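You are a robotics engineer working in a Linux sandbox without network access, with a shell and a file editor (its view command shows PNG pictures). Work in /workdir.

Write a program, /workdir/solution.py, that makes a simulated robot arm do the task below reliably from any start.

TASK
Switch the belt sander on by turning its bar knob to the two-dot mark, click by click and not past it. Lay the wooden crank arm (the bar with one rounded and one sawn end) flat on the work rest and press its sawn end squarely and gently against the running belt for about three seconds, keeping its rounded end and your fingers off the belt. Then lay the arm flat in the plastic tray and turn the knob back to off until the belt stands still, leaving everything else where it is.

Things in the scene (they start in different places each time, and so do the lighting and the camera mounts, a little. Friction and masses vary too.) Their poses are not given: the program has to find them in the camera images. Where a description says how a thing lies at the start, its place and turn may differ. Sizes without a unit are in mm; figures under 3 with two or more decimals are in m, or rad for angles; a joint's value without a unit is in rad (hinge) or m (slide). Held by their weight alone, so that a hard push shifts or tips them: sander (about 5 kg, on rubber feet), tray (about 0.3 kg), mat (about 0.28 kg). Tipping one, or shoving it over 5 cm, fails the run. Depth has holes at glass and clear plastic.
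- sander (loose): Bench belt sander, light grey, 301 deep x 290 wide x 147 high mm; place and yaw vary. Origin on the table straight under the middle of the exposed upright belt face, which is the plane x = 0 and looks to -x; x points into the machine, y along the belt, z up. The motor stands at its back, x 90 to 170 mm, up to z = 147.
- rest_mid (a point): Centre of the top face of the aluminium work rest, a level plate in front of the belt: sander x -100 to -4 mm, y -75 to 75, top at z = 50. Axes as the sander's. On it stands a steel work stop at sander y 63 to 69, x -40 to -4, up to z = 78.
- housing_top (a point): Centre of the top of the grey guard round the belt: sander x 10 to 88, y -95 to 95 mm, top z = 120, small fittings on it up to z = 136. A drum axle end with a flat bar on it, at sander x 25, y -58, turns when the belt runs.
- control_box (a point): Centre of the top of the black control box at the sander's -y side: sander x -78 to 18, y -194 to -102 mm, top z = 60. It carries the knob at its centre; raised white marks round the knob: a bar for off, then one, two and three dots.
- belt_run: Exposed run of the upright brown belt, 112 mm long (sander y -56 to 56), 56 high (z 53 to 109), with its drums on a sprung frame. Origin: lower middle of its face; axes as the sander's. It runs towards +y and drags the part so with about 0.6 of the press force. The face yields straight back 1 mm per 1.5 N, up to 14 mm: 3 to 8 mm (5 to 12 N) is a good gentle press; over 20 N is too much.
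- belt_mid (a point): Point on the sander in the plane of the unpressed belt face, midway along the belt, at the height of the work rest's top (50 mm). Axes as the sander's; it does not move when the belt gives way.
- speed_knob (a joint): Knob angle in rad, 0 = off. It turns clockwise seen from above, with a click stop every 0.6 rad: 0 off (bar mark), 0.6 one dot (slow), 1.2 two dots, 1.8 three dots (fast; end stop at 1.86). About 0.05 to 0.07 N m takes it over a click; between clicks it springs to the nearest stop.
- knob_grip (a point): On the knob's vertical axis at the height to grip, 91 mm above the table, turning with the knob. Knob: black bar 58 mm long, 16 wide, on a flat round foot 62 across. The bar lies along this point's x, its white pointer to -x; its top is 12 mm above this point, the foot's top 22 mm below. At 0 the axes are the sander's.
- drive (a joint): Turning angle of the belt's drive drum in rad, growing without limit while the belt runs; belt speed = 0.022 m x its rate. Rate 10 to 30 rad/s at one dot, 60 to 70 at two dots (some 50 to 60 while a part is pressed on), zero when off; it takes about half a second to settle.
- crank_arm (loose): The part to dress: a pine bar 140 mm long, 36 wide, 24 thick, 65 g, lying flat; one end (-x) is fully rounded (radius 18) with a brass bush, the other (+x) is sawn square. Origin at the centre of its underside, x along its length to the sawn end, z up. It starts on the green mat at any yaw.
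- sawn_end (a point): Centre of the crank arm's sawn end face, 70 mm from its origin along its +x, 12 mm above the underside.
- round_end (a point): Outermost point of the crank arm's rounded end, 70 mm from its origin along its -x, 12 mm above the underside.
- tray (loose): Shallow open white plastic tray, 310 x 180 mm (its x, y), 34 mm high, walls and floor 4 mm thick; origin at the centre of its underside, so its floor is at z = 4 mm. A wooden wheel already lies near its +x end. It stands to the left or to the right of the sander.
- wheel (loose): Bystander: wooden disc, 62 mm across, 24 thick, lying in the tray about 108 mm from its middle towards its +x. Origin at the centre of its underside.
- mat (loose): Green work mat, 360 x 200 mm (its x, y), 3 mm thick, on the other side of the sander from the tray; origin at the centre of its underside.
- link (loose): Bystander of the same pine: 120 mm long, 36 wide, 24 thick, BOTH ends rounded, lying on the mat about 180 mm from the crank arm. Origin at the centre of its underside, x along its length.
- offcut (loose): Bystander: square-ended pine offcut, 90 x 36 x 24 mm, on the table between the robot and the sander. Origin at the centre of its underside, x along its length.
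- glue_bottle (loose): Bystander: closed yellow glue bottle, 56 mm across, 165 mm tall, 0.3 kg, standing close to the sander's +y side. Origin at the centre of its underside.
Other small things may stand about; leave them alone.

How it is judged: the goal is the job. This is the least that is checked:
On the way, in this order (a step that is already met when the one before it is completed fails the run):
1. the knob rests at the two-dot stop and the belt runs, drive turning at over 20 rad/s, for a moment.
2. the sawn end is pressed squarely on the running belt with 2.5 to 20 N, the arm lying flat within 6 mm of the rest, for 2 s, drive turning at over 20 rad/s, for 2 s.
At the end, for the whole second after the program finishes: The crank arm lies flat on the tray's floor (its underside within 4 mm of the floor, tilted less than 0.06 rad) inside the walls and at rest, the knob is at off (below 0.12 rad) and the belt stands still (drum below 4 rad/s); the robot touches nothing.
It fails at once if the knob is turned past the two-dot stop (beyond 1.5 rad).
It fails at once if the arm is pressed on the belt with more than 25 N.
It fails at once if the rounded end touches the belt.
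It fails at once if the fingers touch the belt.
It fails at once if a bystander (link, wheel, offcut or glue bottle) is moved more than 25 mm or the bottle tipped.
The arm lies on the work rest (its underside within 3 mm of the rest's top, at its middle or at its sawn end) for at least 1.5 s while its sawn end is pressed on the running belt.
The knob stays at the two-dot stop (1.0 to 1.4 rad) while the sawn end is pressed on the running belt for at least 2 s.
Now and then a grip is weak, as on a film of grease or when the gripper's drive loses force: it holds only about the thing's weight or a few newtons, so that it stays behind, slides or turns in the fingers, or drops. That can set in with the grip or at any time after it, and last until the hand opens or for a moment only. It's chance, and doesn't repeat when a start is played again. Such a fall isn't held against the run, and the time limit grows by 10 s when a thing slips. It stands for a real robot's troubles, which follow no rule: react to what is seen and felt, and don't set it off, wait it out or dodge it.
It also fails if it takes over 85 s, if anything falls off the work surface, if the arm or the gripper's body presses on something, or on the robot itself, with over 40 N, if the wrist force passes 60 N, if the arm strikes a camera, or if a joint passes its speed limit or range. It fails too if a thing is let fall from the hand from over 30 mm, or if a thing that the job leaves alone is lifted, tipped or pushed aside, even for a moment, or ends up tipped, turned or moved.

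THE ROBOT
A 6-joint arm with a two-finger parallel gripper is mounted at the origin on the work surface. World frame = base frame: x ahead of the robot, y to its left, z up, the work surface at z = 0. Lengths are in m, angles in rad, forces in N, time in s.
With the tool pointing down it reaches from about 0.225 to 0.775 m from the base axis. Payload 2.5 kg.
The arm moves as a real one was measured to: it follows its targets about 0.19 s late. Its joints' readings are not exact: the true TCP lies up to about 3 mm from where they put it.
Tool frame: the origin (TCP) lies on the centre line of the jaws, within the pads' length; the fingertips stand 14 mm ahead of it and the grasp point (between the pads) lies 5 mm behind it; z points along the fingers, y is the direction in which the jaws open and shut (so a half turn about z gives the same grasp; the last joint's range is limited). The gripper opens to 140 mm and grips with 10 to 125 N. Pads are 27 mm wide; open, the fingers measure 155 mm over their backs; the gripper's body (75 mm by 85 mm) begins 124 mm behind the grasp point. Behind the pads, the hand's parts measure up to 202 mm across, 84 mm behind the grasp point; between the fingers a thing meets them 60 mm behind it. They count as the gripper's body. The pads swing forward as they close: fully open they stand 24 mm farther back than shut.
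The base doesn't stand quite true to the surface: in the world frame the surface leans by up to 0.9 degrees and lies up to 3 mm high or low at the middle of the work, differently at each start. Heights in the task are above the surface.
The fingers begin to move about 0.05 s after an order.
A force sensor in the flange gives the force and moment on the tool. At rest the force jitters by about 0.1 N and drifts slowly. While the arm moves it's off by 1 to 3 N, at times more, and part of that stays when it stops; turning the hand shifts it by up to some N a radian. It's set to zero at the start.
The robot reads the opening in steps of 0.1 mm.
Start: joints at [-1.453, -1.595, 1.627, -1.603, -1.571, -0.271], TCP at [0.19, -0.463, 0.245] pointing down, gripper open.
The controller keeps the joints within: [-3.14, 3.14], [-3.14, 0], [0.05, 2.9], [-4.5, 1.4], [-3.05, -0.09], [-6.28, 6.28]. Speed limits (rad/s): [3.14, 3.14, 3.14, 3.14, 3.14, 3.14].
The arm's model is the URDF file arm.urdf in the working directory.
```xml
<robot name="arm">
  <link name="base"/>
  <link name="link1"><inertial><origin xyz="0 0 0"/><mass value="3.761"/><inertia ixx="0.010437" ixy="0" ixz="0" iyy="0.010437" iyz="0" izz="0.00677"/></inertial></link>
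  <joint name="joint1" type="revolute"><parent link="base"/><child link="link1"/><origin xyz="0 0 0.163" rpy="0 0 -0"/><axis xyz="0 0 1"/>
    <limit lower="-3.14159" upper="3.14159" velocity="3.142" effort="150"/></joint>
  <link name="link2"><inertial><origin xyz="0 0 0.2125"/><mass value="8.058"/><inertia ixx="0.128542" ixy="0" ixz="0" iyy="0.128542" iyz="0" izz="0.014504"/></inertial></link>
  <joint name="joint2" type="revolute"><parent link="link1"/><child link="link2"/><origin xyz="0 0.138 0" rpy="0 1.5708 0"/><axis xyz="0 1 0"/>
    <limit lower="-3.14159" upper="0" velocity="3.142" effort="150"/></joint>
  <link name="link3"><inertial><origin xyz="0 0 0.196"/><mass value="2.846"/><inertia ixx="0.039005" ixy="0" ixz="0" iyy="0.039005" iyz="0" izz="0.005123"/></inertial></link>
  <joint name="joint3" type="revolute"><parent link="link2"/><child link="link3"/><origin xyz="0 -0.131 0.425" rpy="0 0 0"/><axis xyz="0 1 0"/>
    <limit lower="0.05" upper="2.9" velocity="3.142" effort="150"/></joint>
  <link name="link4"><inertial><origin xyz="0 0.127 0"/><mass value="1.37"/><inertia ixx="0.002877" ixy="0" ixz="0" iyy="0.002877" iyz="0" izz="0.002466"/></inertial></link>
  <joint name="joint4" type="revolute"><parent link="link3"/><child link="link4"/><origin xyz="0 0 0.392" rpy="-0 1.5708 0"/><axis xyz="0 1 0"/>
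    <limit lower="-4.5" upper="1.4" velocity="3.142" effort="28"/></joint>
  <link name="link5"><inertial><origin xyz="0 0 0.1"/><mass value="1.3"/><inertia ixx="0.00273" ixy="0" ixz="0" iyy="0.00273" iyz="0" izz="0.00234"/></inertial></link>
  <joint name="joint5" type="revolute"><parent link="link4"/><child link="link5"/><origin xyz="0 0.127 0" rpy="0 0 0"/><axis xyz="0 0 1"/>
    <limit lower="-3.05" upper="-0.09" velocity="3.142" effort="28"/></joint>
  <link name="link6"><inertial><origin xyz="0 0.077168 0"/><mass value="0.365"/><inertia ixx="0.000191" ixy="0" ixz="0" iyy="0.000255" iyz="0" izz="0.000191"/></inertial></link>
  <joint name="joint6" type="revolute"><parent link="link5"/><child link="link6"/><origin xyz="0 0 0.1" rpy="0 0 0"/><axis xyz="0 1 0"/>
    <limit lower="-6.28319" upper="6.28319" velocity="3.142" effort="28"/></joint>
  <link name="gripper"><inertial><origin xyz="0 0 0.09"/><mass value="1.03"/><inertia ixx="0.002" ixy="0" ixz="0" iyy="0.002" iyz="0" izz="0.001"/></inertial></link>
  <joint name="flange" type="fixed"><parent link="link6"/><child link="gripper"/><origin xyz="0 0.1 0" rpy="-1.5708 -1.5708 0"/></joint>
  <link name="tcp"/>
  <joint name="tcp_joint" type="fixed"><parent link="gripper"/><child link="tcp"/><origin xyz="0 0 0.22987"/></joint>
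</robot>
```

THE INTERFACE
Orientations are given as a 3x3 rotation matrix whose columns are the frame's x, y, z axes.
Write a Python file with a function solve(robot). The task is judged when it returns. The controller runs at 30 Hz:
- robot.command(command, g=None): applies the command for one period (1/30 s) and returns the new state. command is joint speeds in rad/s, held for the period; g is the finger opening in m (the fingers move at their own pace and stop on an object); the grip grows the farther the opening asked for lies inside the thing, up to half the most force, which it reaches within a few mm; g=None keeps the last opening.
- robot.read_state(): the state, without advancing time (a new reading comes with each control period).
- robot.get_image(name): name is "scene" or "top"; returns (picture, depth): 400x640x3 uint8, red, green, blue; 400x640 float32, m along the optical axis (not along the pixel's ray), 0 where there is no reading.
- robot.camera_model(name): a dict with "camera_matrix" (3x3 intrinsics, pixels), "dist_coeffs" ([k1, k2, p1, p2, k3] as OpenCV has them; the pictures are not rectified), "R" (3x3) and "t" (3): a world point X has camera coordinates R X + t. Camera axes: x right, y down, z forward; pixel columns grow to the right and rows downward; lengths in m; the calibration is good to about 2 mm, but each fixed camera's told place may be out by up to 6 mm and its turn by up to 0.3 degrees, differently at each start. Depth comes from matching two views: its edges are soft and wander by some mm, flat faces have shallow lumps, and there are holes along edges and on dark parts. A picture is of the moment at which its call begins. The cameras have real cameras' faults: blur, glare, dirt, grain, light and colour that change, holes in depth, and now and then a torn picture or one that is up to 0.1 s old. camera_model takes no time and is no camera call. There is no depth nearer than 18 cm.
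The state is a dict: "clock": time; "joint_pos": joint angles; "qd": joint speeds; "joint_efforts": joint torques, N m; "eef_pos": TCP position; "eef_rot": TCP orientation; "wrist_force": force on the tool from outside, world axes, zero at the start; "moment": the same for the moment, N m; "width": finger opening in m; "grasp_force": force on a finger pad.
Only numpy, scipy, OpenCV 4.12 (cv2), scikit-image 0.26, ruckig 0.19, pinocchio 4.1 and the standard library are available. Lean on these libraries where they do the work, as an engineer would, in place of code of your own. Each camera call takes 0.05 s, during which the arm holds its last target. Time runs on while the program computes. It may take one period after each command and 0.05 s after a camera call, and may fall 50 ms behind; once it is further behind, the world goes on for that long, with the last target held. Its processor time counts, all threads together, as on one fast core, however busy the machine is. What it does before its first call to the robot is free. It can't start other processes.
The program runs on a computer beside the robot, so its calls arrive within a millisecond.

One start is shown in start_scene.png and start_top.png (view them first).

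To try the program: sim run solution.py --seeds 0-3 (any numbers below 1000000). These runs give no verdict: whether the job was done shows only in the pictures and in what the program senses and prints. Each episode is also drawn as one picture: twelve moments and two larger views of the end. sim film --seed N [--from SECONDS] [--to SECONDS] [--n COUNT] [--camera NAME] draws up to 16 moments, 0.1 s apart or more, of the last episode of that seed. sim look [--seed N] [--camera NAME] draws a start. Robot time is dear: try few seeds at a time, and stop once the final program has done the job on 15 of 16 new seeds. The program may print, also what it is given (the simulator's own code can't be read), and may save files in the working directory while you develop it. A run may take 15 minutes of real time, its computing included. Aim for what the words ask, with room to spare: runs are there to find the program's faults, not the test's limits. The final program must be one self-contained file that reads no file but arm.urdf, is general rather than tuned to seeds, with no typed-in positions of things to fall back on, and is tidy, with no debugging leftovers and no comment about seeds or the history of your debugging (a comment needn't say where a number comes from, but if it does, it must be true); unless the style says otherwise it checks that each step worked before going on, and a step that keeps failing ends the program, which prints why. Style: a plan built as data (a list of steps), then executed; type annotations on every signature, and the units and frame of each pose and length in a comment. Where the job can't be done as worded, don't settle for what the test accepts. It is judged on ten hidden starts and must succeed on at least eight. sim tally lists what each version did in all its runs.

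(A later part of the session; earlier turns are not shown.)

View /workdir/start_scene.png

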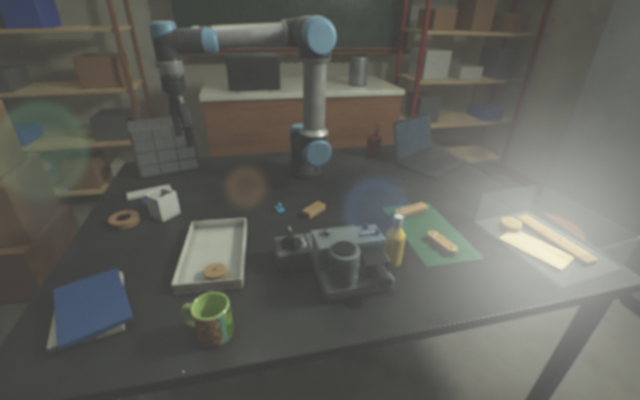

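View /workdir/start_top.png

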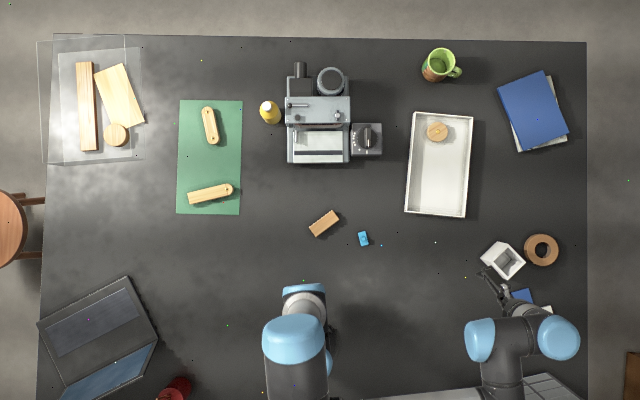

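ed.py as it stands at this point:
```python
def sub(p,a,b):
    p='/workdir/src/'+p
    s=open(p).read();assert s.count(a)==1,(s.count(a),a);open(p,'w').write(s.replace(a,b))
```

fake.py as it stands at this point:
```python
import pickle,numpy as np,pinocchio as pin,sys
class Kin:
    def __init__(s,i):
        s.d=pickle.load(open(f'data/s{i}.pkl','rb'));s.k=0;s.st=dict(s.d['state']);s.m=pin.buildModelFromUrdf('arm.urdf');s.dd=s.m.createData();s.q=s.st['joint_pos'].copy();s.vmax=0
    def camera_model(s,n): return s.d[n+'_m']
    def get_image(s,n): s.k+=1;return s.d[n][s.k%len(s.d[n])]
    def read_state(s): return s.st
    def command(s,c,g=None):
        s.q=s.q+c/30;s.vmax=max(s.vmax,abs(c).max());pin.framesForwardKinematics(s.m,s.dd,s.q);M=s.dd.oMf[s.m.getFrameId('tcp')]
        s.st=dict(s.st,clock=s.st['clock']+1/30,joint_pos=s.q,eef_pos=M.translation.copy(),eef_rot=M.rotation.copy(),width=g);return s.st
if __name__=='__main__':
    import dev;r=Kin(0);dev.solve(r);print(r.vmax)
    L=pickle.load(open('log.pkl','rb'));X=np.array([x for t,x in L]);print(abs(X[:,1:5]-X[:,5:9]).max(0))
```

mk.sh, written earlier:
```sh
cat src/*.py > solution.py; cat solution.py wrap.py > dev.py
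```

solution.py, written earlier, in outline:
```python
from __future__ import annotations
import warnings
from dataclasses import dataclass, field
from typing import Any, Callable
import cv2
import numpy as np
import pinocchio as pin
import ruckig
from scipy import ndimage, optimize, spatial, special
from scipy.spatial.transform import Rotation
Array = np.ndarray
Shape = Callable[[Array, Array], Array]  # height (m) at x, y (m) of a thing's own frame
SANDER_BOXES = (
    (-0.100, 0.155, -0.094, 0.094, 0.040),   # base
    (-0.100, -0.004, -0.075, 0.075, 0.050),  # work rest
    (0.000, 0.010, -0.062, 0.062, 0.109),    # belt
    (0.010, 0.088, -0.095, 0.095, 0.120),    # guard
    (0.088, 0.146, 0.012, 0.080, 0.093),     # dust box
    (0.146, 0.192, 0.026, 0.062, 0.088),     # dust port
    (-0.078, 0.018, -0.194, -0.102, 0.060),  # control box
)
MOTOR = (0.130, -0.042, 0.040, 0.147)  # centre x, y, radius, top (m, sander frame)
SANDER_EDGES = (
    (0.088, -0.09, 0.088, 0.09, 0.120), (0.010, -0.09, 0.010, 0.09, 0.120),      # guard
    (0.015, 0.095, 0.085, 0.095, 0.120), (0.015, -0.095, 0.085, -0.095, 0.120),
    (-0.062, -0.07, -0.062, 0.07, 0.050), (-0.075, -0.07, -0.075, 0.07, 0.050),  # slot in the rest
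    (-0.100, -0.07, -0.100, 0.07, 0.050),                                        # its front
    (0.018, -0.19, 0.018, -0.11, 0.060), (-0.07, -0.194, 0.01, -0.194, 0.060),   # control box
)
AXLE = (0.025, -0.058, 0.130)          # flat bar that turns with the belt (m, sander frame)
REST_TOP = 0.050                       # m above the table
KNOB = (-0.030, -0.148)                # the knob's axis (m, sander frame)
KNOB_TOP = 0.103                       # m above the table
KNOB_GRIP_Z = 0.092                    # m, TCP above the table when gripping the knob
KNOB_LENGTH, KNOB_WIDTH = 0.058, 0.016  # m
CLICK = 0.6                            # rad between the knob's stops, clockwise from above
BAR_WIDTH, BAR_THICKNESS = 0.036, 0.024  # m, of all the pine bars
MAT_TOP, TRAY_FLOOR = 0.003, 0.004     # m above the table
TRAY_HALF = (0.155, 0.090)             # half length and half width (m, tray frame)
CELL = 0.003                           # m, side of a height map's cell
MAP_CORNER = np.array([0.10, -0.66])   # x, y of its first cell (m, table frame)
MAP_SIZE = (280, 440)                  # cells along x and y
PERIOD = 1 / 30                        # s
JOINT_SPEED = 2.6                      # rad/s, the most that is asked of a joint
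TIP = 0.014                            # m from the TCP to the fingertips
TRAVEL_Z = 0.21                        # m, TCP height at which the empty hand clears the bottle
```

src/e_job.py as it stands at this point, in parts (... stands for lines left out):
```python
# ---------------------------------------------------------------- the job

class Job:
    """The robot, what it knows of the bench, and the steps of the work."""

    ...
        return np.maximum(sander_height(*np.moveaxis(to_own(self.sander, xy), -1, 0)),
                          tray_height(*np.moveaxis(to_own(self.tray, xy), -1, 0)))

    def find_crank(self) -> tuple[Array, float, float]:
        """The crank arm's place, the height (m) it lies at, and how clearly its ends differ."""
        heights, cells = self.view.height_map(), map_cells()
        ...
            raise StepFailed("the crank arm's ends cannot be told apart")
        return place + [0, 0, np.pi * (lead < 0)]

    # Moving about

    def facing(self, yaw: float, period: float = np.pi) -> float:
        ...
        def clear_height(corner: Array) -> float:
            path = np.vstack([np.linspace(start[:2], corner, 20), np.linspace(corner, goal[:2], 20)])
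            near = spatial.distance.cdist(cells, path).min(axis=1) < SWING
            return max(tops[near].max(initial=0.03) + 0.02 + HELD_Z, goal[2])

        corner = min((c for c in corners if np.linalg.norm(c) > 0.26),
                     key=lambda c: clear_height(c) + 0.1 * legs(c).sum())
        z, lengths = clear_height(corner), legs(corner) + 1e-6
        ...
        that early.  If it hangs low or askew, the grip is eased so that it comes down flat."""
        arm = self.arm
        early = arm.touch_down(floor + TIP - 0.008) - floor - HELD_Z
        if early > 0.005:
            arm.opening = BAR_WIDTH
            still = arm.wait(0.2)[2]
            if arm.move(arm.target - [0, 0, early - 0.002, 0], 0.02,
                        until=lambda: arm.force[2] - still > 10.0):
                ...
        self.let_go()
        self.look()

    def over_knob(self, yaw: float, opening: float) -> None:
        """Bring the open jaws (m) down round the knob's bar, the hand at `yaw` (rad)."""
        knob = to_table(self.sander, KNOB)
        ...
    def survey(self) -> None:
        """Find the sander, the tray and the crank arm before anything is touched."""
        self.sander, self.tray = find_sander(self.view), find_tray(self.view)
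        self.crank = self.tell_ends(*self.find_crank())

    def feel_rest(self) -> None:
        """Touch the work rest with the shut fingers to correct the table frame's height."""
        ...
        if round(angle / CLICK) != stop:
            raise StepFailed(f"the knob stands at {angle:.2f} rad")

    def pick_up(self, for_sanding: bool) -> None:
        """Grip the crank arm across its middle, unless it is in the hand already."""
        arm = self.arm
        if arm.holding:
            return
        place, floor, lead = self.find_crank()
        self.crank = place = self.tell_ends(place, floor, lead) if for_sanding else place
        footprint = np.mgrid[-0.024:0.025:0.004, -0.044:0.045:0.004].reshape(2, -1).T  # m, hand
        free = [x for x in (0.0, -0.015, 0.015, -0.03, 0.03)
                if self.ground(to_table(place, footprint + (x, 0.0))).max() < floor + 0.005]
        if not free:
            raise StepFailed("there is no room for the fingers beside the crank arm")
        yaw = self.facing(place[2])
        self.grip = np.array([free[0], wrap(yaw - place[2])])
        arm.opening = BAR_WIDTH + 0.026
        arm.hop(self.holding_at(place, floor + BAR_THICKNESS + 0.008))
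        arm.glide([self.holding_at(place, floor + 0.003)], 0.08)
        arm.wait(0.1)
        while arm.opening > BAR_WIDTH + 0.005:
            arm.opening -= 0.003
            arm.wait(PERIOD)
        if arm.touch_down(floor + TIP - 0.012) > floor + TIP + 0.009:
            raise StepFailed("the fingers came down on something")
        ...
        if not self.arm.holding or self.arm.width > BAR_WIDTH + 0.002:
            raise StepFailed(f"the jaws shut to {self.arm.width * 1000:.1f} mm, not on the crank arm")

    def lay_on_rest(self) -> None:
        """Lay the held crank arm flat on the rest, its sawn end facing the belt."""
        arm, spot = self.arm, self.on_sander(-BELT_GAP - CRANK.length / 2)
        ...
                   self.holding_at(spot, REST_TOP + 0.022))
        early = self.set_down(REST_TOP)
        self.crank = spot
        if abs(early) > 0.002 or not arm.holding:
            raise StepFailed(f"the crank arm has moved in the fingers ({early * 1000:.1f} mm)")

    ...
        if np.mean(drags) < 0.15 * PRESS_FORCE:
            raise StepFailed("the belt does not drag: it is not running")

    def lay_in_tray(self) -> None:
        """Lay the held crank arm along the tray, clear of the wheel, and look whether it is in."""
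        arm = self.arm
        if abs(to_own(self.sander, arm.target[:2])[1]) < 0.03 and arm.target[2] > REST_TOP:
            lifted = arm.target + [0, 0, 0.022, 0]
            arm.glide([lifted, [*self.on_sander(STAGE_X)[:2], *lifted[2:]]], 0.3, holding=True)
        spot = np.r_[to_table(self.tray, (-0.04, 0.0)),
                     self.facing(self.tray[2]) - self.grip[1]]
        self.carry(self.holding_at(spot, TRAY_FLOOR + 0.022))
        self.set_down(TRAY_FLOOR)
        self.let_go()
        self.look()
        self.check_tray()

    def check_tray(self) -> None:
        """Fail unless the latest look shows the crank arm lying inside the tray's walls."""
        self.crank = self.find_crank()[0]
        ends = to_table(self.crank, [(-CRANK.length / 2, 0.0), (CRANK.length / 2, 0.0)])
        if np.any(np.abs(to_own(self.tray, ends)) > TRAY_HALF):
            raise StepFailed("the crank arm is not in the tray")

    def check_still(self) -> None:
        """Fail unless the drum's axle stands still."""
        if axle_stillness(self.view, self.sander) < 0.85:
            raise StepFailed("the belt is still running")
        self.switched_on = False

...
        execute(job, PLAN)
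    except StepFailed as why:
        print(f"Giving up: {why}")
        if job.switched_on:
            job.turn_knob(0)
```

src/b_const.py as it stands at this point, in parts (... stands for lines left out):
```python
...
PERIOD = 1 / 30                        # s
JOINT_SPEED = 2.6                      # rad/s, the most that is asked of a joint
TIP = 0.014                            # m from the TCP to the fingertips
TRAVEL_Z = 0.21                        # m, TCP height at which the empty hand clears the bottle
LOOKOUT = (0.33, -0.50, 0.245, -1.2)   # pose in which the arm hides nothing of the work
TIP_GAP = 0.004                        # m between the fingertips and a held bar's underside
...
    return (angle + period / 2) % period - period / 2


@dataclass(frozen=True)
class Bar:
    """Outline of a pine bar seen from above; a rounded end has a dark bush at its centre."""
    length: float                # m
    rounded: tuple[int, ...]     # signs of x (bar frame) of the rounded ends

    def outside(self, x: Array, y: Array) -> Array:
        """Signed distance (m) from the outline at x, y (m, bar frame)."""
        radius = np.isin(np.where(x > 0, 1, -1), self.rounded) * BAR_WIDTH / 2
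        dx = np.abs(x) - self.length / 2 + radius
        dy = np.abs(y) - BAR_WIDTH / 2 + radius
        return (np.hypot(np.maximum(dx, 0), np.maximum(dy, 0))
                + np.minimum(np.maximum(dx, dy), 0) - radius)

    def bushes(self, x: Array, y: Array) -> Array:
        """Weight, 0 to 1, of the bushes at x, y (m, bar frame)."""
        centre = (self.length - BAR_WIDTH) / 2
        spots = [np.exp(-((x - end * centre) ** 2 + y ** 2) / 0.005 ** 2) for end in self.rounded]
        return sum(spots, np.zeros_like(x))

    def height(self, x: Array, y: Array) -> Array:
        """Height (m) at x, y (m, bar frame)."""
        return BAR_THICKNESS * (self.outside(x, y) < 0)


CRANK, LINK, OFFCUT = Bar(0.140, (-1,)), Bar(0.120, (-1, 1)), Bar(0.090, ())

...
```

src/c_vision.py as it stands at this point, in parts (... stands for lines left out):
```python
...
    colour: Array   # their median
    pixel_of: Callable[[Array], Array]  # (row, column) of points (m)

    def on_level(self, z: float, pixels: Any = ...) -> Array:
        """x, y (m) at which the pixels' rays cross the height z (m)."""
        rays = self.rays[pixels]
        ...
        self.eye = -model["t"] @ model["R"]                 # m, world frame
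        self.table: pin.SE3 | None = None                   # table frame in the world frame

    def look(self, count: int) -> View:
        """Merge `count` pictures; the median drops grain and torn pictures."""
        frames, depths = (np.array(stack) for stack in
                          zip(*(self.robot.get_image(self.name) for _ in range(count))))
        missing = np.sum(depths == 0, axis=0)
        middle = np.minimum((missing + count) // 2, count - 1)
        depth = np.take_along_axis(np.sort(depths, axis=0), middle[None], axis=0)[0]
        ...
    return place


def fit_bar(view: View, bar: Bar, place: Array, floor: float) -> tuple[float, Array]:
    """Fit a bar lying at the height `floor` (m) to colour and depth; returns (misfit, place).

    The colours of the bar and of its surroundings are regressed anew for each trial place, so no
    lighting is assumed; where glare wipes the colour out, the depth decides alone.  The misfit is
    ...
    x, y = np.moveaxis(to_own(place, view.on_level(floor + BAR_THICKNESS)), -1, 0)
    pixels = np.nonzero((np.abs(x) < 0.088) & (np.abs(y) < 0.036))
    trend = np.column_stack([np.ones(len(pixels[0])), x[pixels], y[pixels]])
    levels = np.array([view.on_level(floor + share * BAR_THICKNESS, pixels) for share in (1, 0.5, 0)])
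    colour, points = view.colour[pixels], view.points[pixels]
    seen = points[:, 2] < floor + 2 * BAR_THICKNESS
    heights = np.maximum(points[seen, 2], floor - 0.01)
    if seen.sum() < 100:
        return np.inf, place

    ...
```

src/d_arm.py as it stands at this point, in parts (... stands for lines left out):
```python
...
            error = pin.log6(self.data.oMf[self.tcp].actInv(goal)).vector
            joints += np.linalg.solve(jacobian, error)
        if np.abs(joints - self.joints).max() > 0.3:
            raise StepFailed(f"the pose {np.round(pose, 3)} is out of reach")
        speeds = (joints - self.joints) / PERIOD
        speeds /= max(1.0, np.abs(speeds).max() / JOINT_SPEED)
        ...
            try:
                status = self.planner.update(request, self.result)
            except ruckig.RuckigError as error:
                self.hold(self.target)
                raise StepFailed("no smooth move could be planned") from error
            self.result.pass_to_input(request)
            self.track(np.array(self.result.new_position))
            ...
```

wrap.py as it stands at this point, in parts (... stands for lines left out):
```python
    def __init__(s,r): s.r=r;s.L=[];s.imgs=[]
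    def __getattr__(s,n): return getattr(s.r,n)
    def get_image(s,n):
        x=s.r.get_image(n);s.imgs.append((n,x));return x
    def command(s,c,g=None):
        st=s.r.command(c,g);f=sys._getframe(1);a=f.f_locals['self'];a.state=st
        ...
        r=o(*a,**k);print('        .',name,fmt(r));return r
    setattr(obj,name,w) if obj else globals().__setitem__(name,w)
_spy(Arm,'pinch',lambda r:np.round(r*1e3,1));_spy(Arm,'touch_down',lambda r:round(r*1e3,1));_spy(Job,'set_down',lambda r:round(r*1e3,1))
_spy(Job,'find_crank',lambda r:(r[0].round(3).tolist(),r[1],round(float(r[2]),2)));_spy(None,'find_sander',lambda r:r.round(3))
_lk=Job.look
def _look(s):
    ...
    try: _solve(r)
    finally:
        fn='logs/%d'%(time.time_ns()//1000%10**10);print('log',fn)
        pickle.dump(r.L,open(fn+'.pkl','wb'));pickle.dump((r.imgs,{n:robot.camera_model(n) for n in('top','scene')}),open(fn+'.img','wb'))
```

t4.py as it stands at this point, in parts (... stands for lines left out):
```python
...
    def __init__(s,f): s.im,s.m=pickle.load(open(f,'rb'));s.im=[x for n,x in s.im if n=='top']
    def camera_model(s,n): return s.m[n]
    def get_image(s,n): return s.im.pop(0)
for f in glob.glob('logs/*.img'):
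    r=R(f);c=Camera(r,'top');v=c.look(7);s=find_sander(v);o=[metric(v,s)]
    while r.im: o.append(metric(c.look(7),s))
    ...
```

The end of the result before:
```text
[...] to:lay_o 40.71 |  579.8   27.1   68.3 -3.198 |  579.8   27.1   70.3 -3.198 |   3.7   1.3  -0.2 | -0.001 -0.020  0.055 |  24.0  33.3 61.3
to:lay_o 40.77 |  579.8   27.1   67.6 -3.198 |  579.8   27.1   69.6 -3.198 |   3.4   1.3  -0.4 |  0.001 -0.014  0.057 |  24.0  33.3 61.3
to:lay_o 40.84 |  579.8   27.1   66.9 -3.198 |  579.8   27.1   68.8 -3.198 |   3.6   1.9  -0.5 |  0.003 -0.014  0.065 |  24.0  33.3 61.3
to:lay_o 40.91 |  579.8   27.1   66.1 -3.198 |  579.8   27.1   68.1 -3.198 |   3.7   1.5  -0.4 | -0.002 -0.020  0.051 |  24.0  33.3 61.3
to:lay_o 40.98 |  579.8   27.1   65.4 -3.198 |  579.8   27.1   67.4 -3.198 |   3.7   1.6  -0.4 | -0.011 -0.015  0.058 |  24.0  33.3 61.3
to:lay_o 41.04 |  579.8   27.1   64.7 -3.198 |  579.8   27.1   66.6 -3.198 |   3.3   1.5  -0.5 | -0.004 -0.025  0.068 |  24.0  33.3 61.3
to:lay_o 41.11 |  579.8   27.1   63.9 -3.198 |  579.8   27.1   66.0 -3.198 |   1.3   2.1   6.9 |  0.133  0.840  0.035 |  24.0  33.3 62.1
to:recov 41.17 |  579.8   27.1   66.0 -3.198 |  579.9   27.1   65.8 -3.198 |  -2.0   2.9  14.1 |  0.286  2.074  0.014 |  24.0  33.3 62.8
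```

```bash
cd /workdir; python3 - <<'E'
from ed import sub
p='src/e_job.py';s=open(p).read()
def between(a,b,new):
    global s
    i=s.index(a);j=s.index(b,i);s=s[:i]+new+s[j:]
between('class Job:','    # Looking','''@dataclass
class Sighting:
    """The crank arm as the top camera saw it."""
    place: Array
    floor: float   # m, height of its underside at its middle
    slope: float   # rise of its top per length along its x; 0 if it lies flat
    flat: bool
    lead: float    # how much better it fits this way round than end for end (log variance)


class Job:
    """The robot, what it knows of the bench, and the steps of the work."""

    def __init__(self, robot: Any) -> None:
        model = pin.buildModelFromUrdf("arm.urdf")
        self.top, self.side = Camera(robot, "top"), Camera(robot, "scene")
        self.view = self.top.look(7)  # the latest look at the bench
        self.arm = Arm(robot, model, self.top.table)
        self.sander = self.tray = self.crank_start = np.zeros(3)  # places, set by the survey
        self.bench = np.zeros(MAP_SIZE)  # height map (m) without the robot and the crank arm
        self.crank: Array | None = None  # the place where the crank arm was last seen or laid
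        self.grip = np.zeros(2)          # x (m) and yaw (rad) of the hand in the held bar's frame
        self.switched_on = False

''')
between('    def find_crank','    # Moving about','''    def heights(self) -> Array:
        """Height map (m) of the latest look, with zero for the robot and for holes."""
        heights = np.nan_to_num(self.view.height_map())
        return heights * ~ndimage.binary_dilation(heights > TRAVEL_Z, iterations=3)

    def find_crank(self, least_match: float = 0.6) -> Sighting:
        """Find the crank arm among the things that stand out from the bare bench."""
        heights, cells = self.heights(), map_cells()
        above = np.clip(heights - self.bench, -0.005, 0.03)
        for match, place in search(above, soft_shape(CRANK.height, 0.1), 0.095,
                                   np.arange(0, np.pi, 0.13), count=3):
            if match < least_match or not REACH[0] < np.linalg.norm(place[:2]) < REACH[1]:
                continue
            x, y = np.moveaxis(to_own(place, cells), -1, 0)
            core = (np.abs(x) < 0.055) & (np.abs(y) < 0.008) & (heights > 0.005)
            if core.sum() < 50:
                continue
            slope, top = np.polyfit(x[core], heights[core], 1)
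            floor = max(MAT_TOP, float(np.percentile(self.ground(cells[core]), 90)))
            if abs(slope) > 0.1 or abs(top - floor - BAR_THICKNESS) > 0.009:
                floor = top - BAR_THICKNESS
                place = fit_bar(self.view, Bar(CRANK.length, ()), place, floor, slope)[1]
                return Sighting(place, floor, slope, False, 0.0)
            misfits, places = name_bar(self.view, place, floor)
            best = int(np.argmin(misfits))
            if best < 2:
                return Sighting(places[best], floor, 0.0, True, misfits[1 - best] - misfits[best])
        raise StepFailed("the crank arm is not to be seen within reach")

    def tell_ends(self, seen: Sighting) -> Array:
        """The sighting's place with its yaw surely towards the sawn end."""
        lead = seen.lead
        if self.crank is not None and np.linalg.norm(seen.place[:2] - self.crank[:2]) < 0.04:
            agreement = np.cos(seen.place[2] - self.crank[2])
            lead += np.sign(agreement) * (abs(agreement) > 0.8)
        if abs(lead) < 0.3:
            lead += 0.5 * sawn_end_lead(self.side.look(7), seen.place, seen.floor)
        if abs(lead) < 0.02:
            raise StepFailed("the crank arm's ends cannot be told apart")
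        return seen.place + [0, 0, np.pi * (lead < 0)]

    def in_tray(self, seen: Sighting) -> bool:
        """Whether the sighting is of the crank arm lying flat inside the tray's walls."""
        ends = to_table(seen.place, [(-CRANK.length / 2, 0.0), (CRANK.length / 2, 0.0)])
        inside = np.all(np.abs(to_own(self.tray, ends)) < TRAY_HALF)
        return bool(seen.flat and inside and seen.floor < 2 * TRAY_FLOOR)

''')
between('    def carry','        far_y','''    def carry(self, goal: Array, *onward: Array, hang: float = 0.0) -> None:
        """Carry the crank arm to the pose `goal`, and on, by the route that can be flown lowest.
        `hang` (m) is how far an end of it reaches below its middle."""
        start, heights = self.arm.target, ndimage.median_filter(self.bench, 3)
        cells, tops = map_cells()[heights > 0.03], heights[heights > 0.03]
''')
s=s.replace("+ 0.02 + HELD_Z, goal[2])","+ 0.02 + hang + HELD_Z, goal[2])")
s=s.replace("if np.linalg.norm(c) > 0.26)","if np.linalg.norm(c) > REACH[0])")
s=s.replace('''        if early > 0.005:
            arm.opening = BAR_WIDTH
''','''        if not arm.holding:
            raise StepFailed("the crank arm slipped out")
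        if early > 0.005:
            arm.opening = BAR_WIDTH - 0.0005
''')
s=s.replace('''        self.crank = self.tell_ends(*self.find_crank())
''','''        self.bench = ndimage.gaussian_filter(self.ground(map_cells()), 1.3)
        seen = self.find_crank(least_match=0.8)
        if not seen.flat:
            raise StepFailed("the crank arm is not seen lying flat")
        self.crank = self.crank_start = self.tell_ends(seen)
        on_crank = CRANK.outside(*np.moveaxis(to_own(self.crank, map_cells()), -1, 0)) < 0.012
        self.bench = np.where(on_crank, MAT_TOP, self.heights())
''')
between('    def pick_up','    def lay_on_rest','''    def pick_up(self, for_sanding: bool) -> None:
        """Grip the crank arm across its middle, unless it is in the hand or where it belongs."""
        arm = self.arm
        if arm.holding:
            return
        seen = self.find_crank()
        if not seen.flat:
            self.put_back(seen)
            seen = self.find_crank()
            if not seen.flat:
                raise StepFailed("the crank arm does not lie flat")
        if not for_sanding and self.in_tray(seen):
            return
        self.crank = seen.place = self.tell_ends(seen) if for_sanding else seen.place
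        self.straddle(seen, 0.007)
        if arm.touch_down(seen.floor + TIP - 0.012) > seen.floor + TIP + 0.008:
            raise StepFailed("the fingers came down on something")
        arm.move(arm.target + [0, 0, TIP_GAP, 0])
        self.clamp()

''')
s=s.replace('''    def over_knob(''','''    def straddle(self, seen: Sighting, tips: float) -> None:
        """Bring the jaws round the crank arm, as near its middle as there is room, with the
        fingertips `tips` (m) above its underside, and shut them until they nearly touch."""
        arm = self.arm
        fingers = np.mgrid[-0.02:0.021:0.004, -0.042:0.043:0.004].reshape(2, -1).T  # m, tool frame
        fingers = fingers[np.abs(fingers[:, 1]) > BAR_WIDTH / 2]
        for x in (0.0, -0.015, 0.015, -0.03, 0.03, -0.045, 0.045):  # m along the bar
            under = to_table(seen.place, fingers + (x, 0.0))
            others = ndimage.map_coordinates(self.bench, (under - MAP_CORNER).T / CELL, order=1)
            height = seen.floor + seen.slope * x + tips
            if max(self.ground(under).max(), others.max() - 0.006) < height - 0.002:
                break
        else:
            raise StepFailed("there is no room for the fingers beside the crank arm")
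        self.grip = np.array([x, wrap(self.facing(seen.place[2]) - seen.place[2])])
        pose = self.holding_at(seen.place, height - TIP_GAP)
        arm.opening = BAR_WIDTH + 0.026
        arm.hop(pose + [0, 0, BAR_THICKNESS + 0.005, 0])
        arm.glide([pose], 0.08)
        arm.wait(0.1)
        while arm.opening > BAR_WIDTH + 0.005:
            arm.opening -= 0.003
            arm.wait(PERIOD)

    def clamp(self) -> None:
        """Shut the jaws firmly on the crank arm."""
        self.arm.wait(0.25)
        self.arm.opening = BAR_WIDTH - 0.012
        self.arm.wait(0.35)
        if not self.arm.holding or self.arm.width > BAR_WIDTH + 0.002:
            raise StepFailed(f"the jaws shut to {self.arm.width * 1000:.1f} mm, not on the crank arm")

    def put_back(self, seen: Sighting) -> None:
        """Take the crank arm from where it lies askew, lay it flat on the mat, and look again."""
        print(f"{self.arm.clock:5.1f} s  the crank arm lies askew: putting it back on the mat")
        self.straddle(seen, 0.011)
        self.clamp()
        hang = abs(seen.slope) * (CRANK.length / 2 + abs(self.grip[0])) + 0.007
        spot = np.r_[self.crank_start[:2], self.facing(self.crank_start[2]) - self.grip[1]]
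        self.carry(self.holding_at(spot, MAT_TOP + hang + 0.01), hang=hang)
        self.set_down(MAT_TOP + 0.007)
        self.let_go()
        self.crank = None
        self.look()

    def over_knob(''')
s=s.replace("if abs(early) > 0.002 or not arm.holding:","if not -0.0028 < early < 0.0015:")
between('    def lay_in_tray','    def check_still','''    def lay_in_tray(self) -> None:
        """Lay the held crank arm along the tray, clear of the wheel, and look whether it is in."""
        arm = self.arm
        if arm.holding:
            if abs(to_own(self.sander, arm.target[:2])[1]) < 0.03 and arm.target[2] > REST_TOP:
                lifted = arm.target + [0, 0, 0.022, 0]
                arm.glide([lifted, [*self.on_sander(STAGE_X)[:2], *lifted[2:]]], 0.3, holding=True)
            spot = np.r_[to_table(self.tray, (-0.04, 0.0)), self.facing(self.tray[2]) - self.grip[1]]
            self.carry(self.holding_at(spot, TRAY_FLOOR + 0.022))
            self.set_down(TRAY_FLOOR)
            self.let_go()
            self.look()
        if not self.in_tray(self.find_crank()):
            raise StepFailed("the crank arm does not lie flat in the tray")

''')
s=s.replace('''        if axle_stillness(self.view, self.sander) < 0.85:
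''','''        view = self.top.look(5, pause=lambda: self.arm.wait(PERIOD))  # out of step with the drum
        if axle_stillness(view, self.sander) < 0.85:
''')
s=s.replace('''        if job.switched_on:
            job.turn_knob(0)
''','''        if job.switched_on:
            try:
                job.turn_knob(0)
            except StepFailed as also:
                print(f"The sander may still be running: {also}")
''')
open(p,'w').write(s)
sub('b_const.py','TRAVEL_Z =','REACH = (0.24, 0.77)                   # m from the base axis, with the hand pointing down\nTRAVEL_Z =')
sub('c_vision.py','''def fit_bar(view: View, bar: Bar, place: Array, floor: float) -> tuple[float, Array]:
    """Fit a bar lying at the height `floor` (m) to colour and depth; returns (misfit, place).
''','''def fit_bar(view: View, bar: Bar, place: Array, floor: float,
            slope: float = 0.0) -> tuple[float, Array]:
    """Fit a bar to colour and depth; returns (misfit, place).  Its underside is at the height
    `floor` (m) at its middle and rises along it by `slope`.
''')
sub('c_vision.py','''    levels = np.array([view.on_level(floor + share * BAR_THICKNESS, pixels) for share in (1, 0.5, 0)])
''','''    under = floor + slope * x[pixels]
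    levels = np.array([view.on_level(under[:, None] + share * BAR_THICKNESS, pixels)
                       for share in (1, 0.5, 0)])
''')
sub('c_vision.py','''    seen = points[:, 2] < floor + 2 * BAR_THICKNESS
    heights = np.maximum(points[seen, 2], floor - 0.01)
''','''    seen = points[:, 2] < under + 2 * BAR_THICKNESS
    heights = np.maximum(points[:, 2] - under, -0.01)[seen]
''')
sub('c_vision.py','def on_level(self, z: float,','def on_level(self, z: float | Array,')
sub('c_vision.py','''    def look(self, count: int) -> View:
        """Merge `count` pictures; the median drops grain and torn pictures."""
        frames, depths = (np.array(stack) for stack in
                          zip(*(self.robot.get_image(self.name) for _ in range(count))))
''','''    def look(self, count: int, pause: Callable[[], Any] | None = None) -> View:
        """Merge `count` pictures; the median drops grain and torn pictures."""
        pictures = []
        for _ in range(count):
            pictures.append(self.robot.get_image(self.name))
            if pause is not None:
                pause()
        frames, depths = (np.array(stack) for stack in zip(*pictures))
''')
sub('d_arm.py','''            raise StepFailed(f"the pose''','''            self.hold(self.target)
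            raise StepFailed(f"the pose''')
E
python3 - <<'E'
s=open('/workdir/wrap.py').read()
s=s.replace("(r[0].round(3).tolist(),r[1],round(float(r[2]),2))","(r.place.round(3).tolist(),round(float(r.floor),3),round(float(r.slope),2),r.flat,round(float(r.lead),2))")
s=s.replace("s.imgs.append((n,x))","s.imgs.append((n,(x[0],(x[1]*1e4).astype('u2'))))").replace("pickle.dump((r.imgs,","pickle.dump((r.imgs[:7]+r.imgs[14:49],")
open('/workdir/wrap.py','w').write(s)
E
sh mk.sh; cat > t6.py <<'E'
from fake import *
import solution as S,glob
from solution import *
np.set_printoptions(precision=3,suppress=True,linewidth=200)
st=pickle.load(open('data/s0.pkl','rb'))['state']
class R:
    def __init__(s,f): s.im,s.m=pickle.load(open(f,'rb'));s.im=[(x[0],x[1] if x[1].dtype!='u2' else x[1].astype('f4')/1e4) for n,x in s.im if n=='top']
    def camera_model(s,n): return s.m[n]
    def get_image(s,n): return s.im.pop(0)
    def read_state(s): return st
o=np.polyfit;sl=[]
def pf(*a): r=o(*a);sl.append(r);return r
np.polyfit=pf
so=S.search
def se(*a,**k):
    r=so(*a,**k)
    if k.get('count'): print('[%.2f %.2f]'%(r[0][0],r[1][0]),end=' ')
    return r
S.search=se
ims=[]
for f in sorted(glob.glob('logs/*.img')):
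    try: r=R(f)
    except Exception: continue
    j=Job(r);j.survey();print(f)
    while len(r.im)>=7:
        j.view=j.top.look(7)
        try:
            s=j.find_crank();print('  ',s.place,'%.3f'%s.floor,s.flat,'%.2f'%s.lead,j.in_tray(s),sl[-1])
            if not s.flat:
                im=cv2.resize(j.view.colour[...,::-1].astype('u1'),None,fx=4,fy=4)
                P=j.view.pixel_of(np.array([[*to_table(s.place,(x,y)),s.floor+.024+s.slope*x] for x,y in((.07,.018),(.07,-.018),(-.07,-.018),(-.07,.018))]))
                cv2.polylines(im,[(P[::-1].T*4+1.5).astype('i4')],True,(0,0,255));c=(P.mean(1)*4).astype(int);ims.append(im[c[0]-200:c[0]+200,c[1]-200:c[1]+200])
        except StepFailed as e: print(e)
if ims: cv2.imwrite('o0.png',np.hstack(ims))
E
OMP_NUM_THREADS=1 python3 t6.py
```

View /workdir/o0.png

```text
[0.91 0.88] logs/3808291730.img
[0.91 0.59]    [0.477 0.369 0.029] 0.003 True 1.20 False [-0.025  0.024]
[0.93 0.58]    [ 0.483 -0.384  0.05 ] 0.004 True 1.17 True [0.016 0.028]
[0.95 0.51]    [ 0.483 -0.384  0.046] 0.004 True 1.02 True [0.039 0.027]
[0.88 0.88] logs/4020996518.img
[0.92 0.60]    [0.548 0.351 2.819] 0.003 True 1.06 False [0.022 0.025]
[0.92 0.63]    [ 0.442 -0.366 -0.061] 0.004 True 1.13 True [-0.019  0.027]
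[0.91 0.55]    [ 0.442 -0.366 -0.062] 0.004 True 1.10 True [-0.008  0.027]
[0.94 0.84] logs/4025847208.img
[0.94 0.57]    [0.416 0.403 3.662] 0.003 True 0.89 False [-0.024  0.027]
[0.94 0.61]    [ 0.467 -0.296  6.189] 0.004 True 0.62 True [0.006 0.028]
[0.94 0.57]    [ 0.467 -0.296  6.188] 0.004 True 0.65 True [-0.004  0.028]
[0.93 0.90] logs/4034295095.img
[0.93 0.62]    [0.454 0.319 0.833] 0.003 True 1.25 False [-0.071  0.028]
[0.93 0.61]    [ 0.507 -0.354  6.197] 0.004 True 1.58 True [-0.012  0.028]
[0.94 0.61]    [ 0.507 -0.353  6.196] 0.004 True 1.56 True [-0.014  0.028]
[0.93 0.89] logs/4150705246.img
[0.95 0.62]    [0.504 0.376 4.481] 0.003 True 1.07 False [-0.014  0.027]
[0.85 0.55]    [0.398 0.071 6.393] 0.050 True 0.26 False [-0.016  0.072]
[0.94 0.61]    [ 0.341 -0.318 -0.019] 0.004 True 0.78 True [0.019 0.026]
[0.94 0.57]    [ 0.341 -0.318 -0.017] 0.004 True 0.74 True [0.024 0.027]
[0.89 0.87] logs/4380436774.img
[0.91 0.55]    [ 0.471 -0.34   3.18 ] 0.003 True 2.06 False [-0.047  0.026]
[0.93 0.63]    [0.542 0.301 6.234] 0.004 True 0.68 True [-0.043  0.026]
[0.92 0.85] logs/4410313386.img
[0.92 0.65]    [0.427 0.317 2.307] 0.003 True 0.94 False [-0.001  0.026]
[0.93 0.61]    [ 0.458 -0.422  0.064] 0.004 True 1.62 True [-0.048  0.026]
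[0.93 0.55]    [ 0.458 -0.422  0.064] 0.004 True 1.58 True [-0.05   0.026]
[0.91 0.87] logs/4413507810.img
[0.92 0.65]    [ 0.457 -0.331  1.322] 0.003 True 1.31 False [0.018 0.025]
[0.94 0.64]    [0.515 0.372 6.241] 0.004 True 0.45 True [0.013 0.027]
[0.94 0.65]    [0.515 0.372 6.241] 0.004 True 0.44 True [0.021 0.027]
[0.92 0.86] logs/4418136708.img
[0.93 0.59]    [ 0.558 -0.327  0.084] 0.003 True 1.46 False [0.022 0.026]
[0.94 0.59]    [0.442 0.423 6.173] 0.004 True 0.96 True [0.011 0.026]
[0.94 0.55]    [0.442 0.423 6.173] 0.004 True 0.95 True [-0.004  0.026]
[0.90 0.90] logs/4583044056.img
[0.92 0.60]    [ 0.407 -0.361  2.949] 0.003 True 0.79 False [0.002 0.027]
[0.92 0.61]    [0.453 0.393 0.089] 0.004 True 0.83 True [-0.002  0.028]
[0.93 0.56]    [0.453 0.393 0.086] 0.004 True 0.84 True [0.007 0.028]
[0.93 0.88] logs/4608227800.img
[0.93 0.63]    [0.458 0.307 2.556] 0.003 True 1.19 False [0.003 0.025]
[0.93 0.61]    [ 0.479 -0.37   0.042] 0.004 True 1.17 True [0.09  0.027]
[0.93 0.62]    [ 0.479 -0.37   0.042] 0.004 True 1.17 True [0.074 0.027]
[0.92 0.86] logs/4611523206.img
[0.92 0.59]    [ 0.406 -0.402  4.67 ] 0.003 True 0.86 False [0.014 0.026]
[0.95 0.62]    [ 0.463  0.322 -0.051] 0.004 True 0.39 True [-0.004  0.028]
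[0.95 0.56]    [ 0.463  0.323 -0.045] 0.004 True 0.14 True [-0.006  0.028]
[0.92 0.86] logs/4613622359.img
[0.93 0.64]    [0.417 0.287 4.716] 0.003 True 0.97 False [0.012 0.024]
[0.94 0.67]    [ 0.456 -0.375  6.201] 0.004 True 0.99 True [0.022 0.026]
[0.94 0.58]    [ 0.456 -0.375  6.202] 0.004 True 0.99 True [0.022 0.026]
[0.94 0.83] logs/4787875602.img
[0.94 0.59]    [ 0.489 -0.413  3.868] 0.003 True 1.64 False [0.003 0.026]
[0.95 0.60]    [ 0.375 -0.07   0.063] 0.019 False 0.00 False [-0.273  0.043]
[0.96 0.58]    [ 0.375 -0.07   0.06 ] 0.019 False 0.00 False [-0.292  0.043]
[0.95 0.64]    [ 0.375 -0.07   0.062] 0.018 False 0.00 False [-0.279  0.042]
[0.93 0.87] logs/4846287416.img
[0.92 0.59]    [ 0.406 -0.326  3.822] 0.003 True 1.78 False [0.028 0.025]
[0.92 0.62]    [0.454 0.361 0.395] 0.003 False 0.00 False [0.101 0.027]
[0.93 0.58]    [0.453 0.361 0.414] 0.004 True 0.70 True [0.079 0.028]
```

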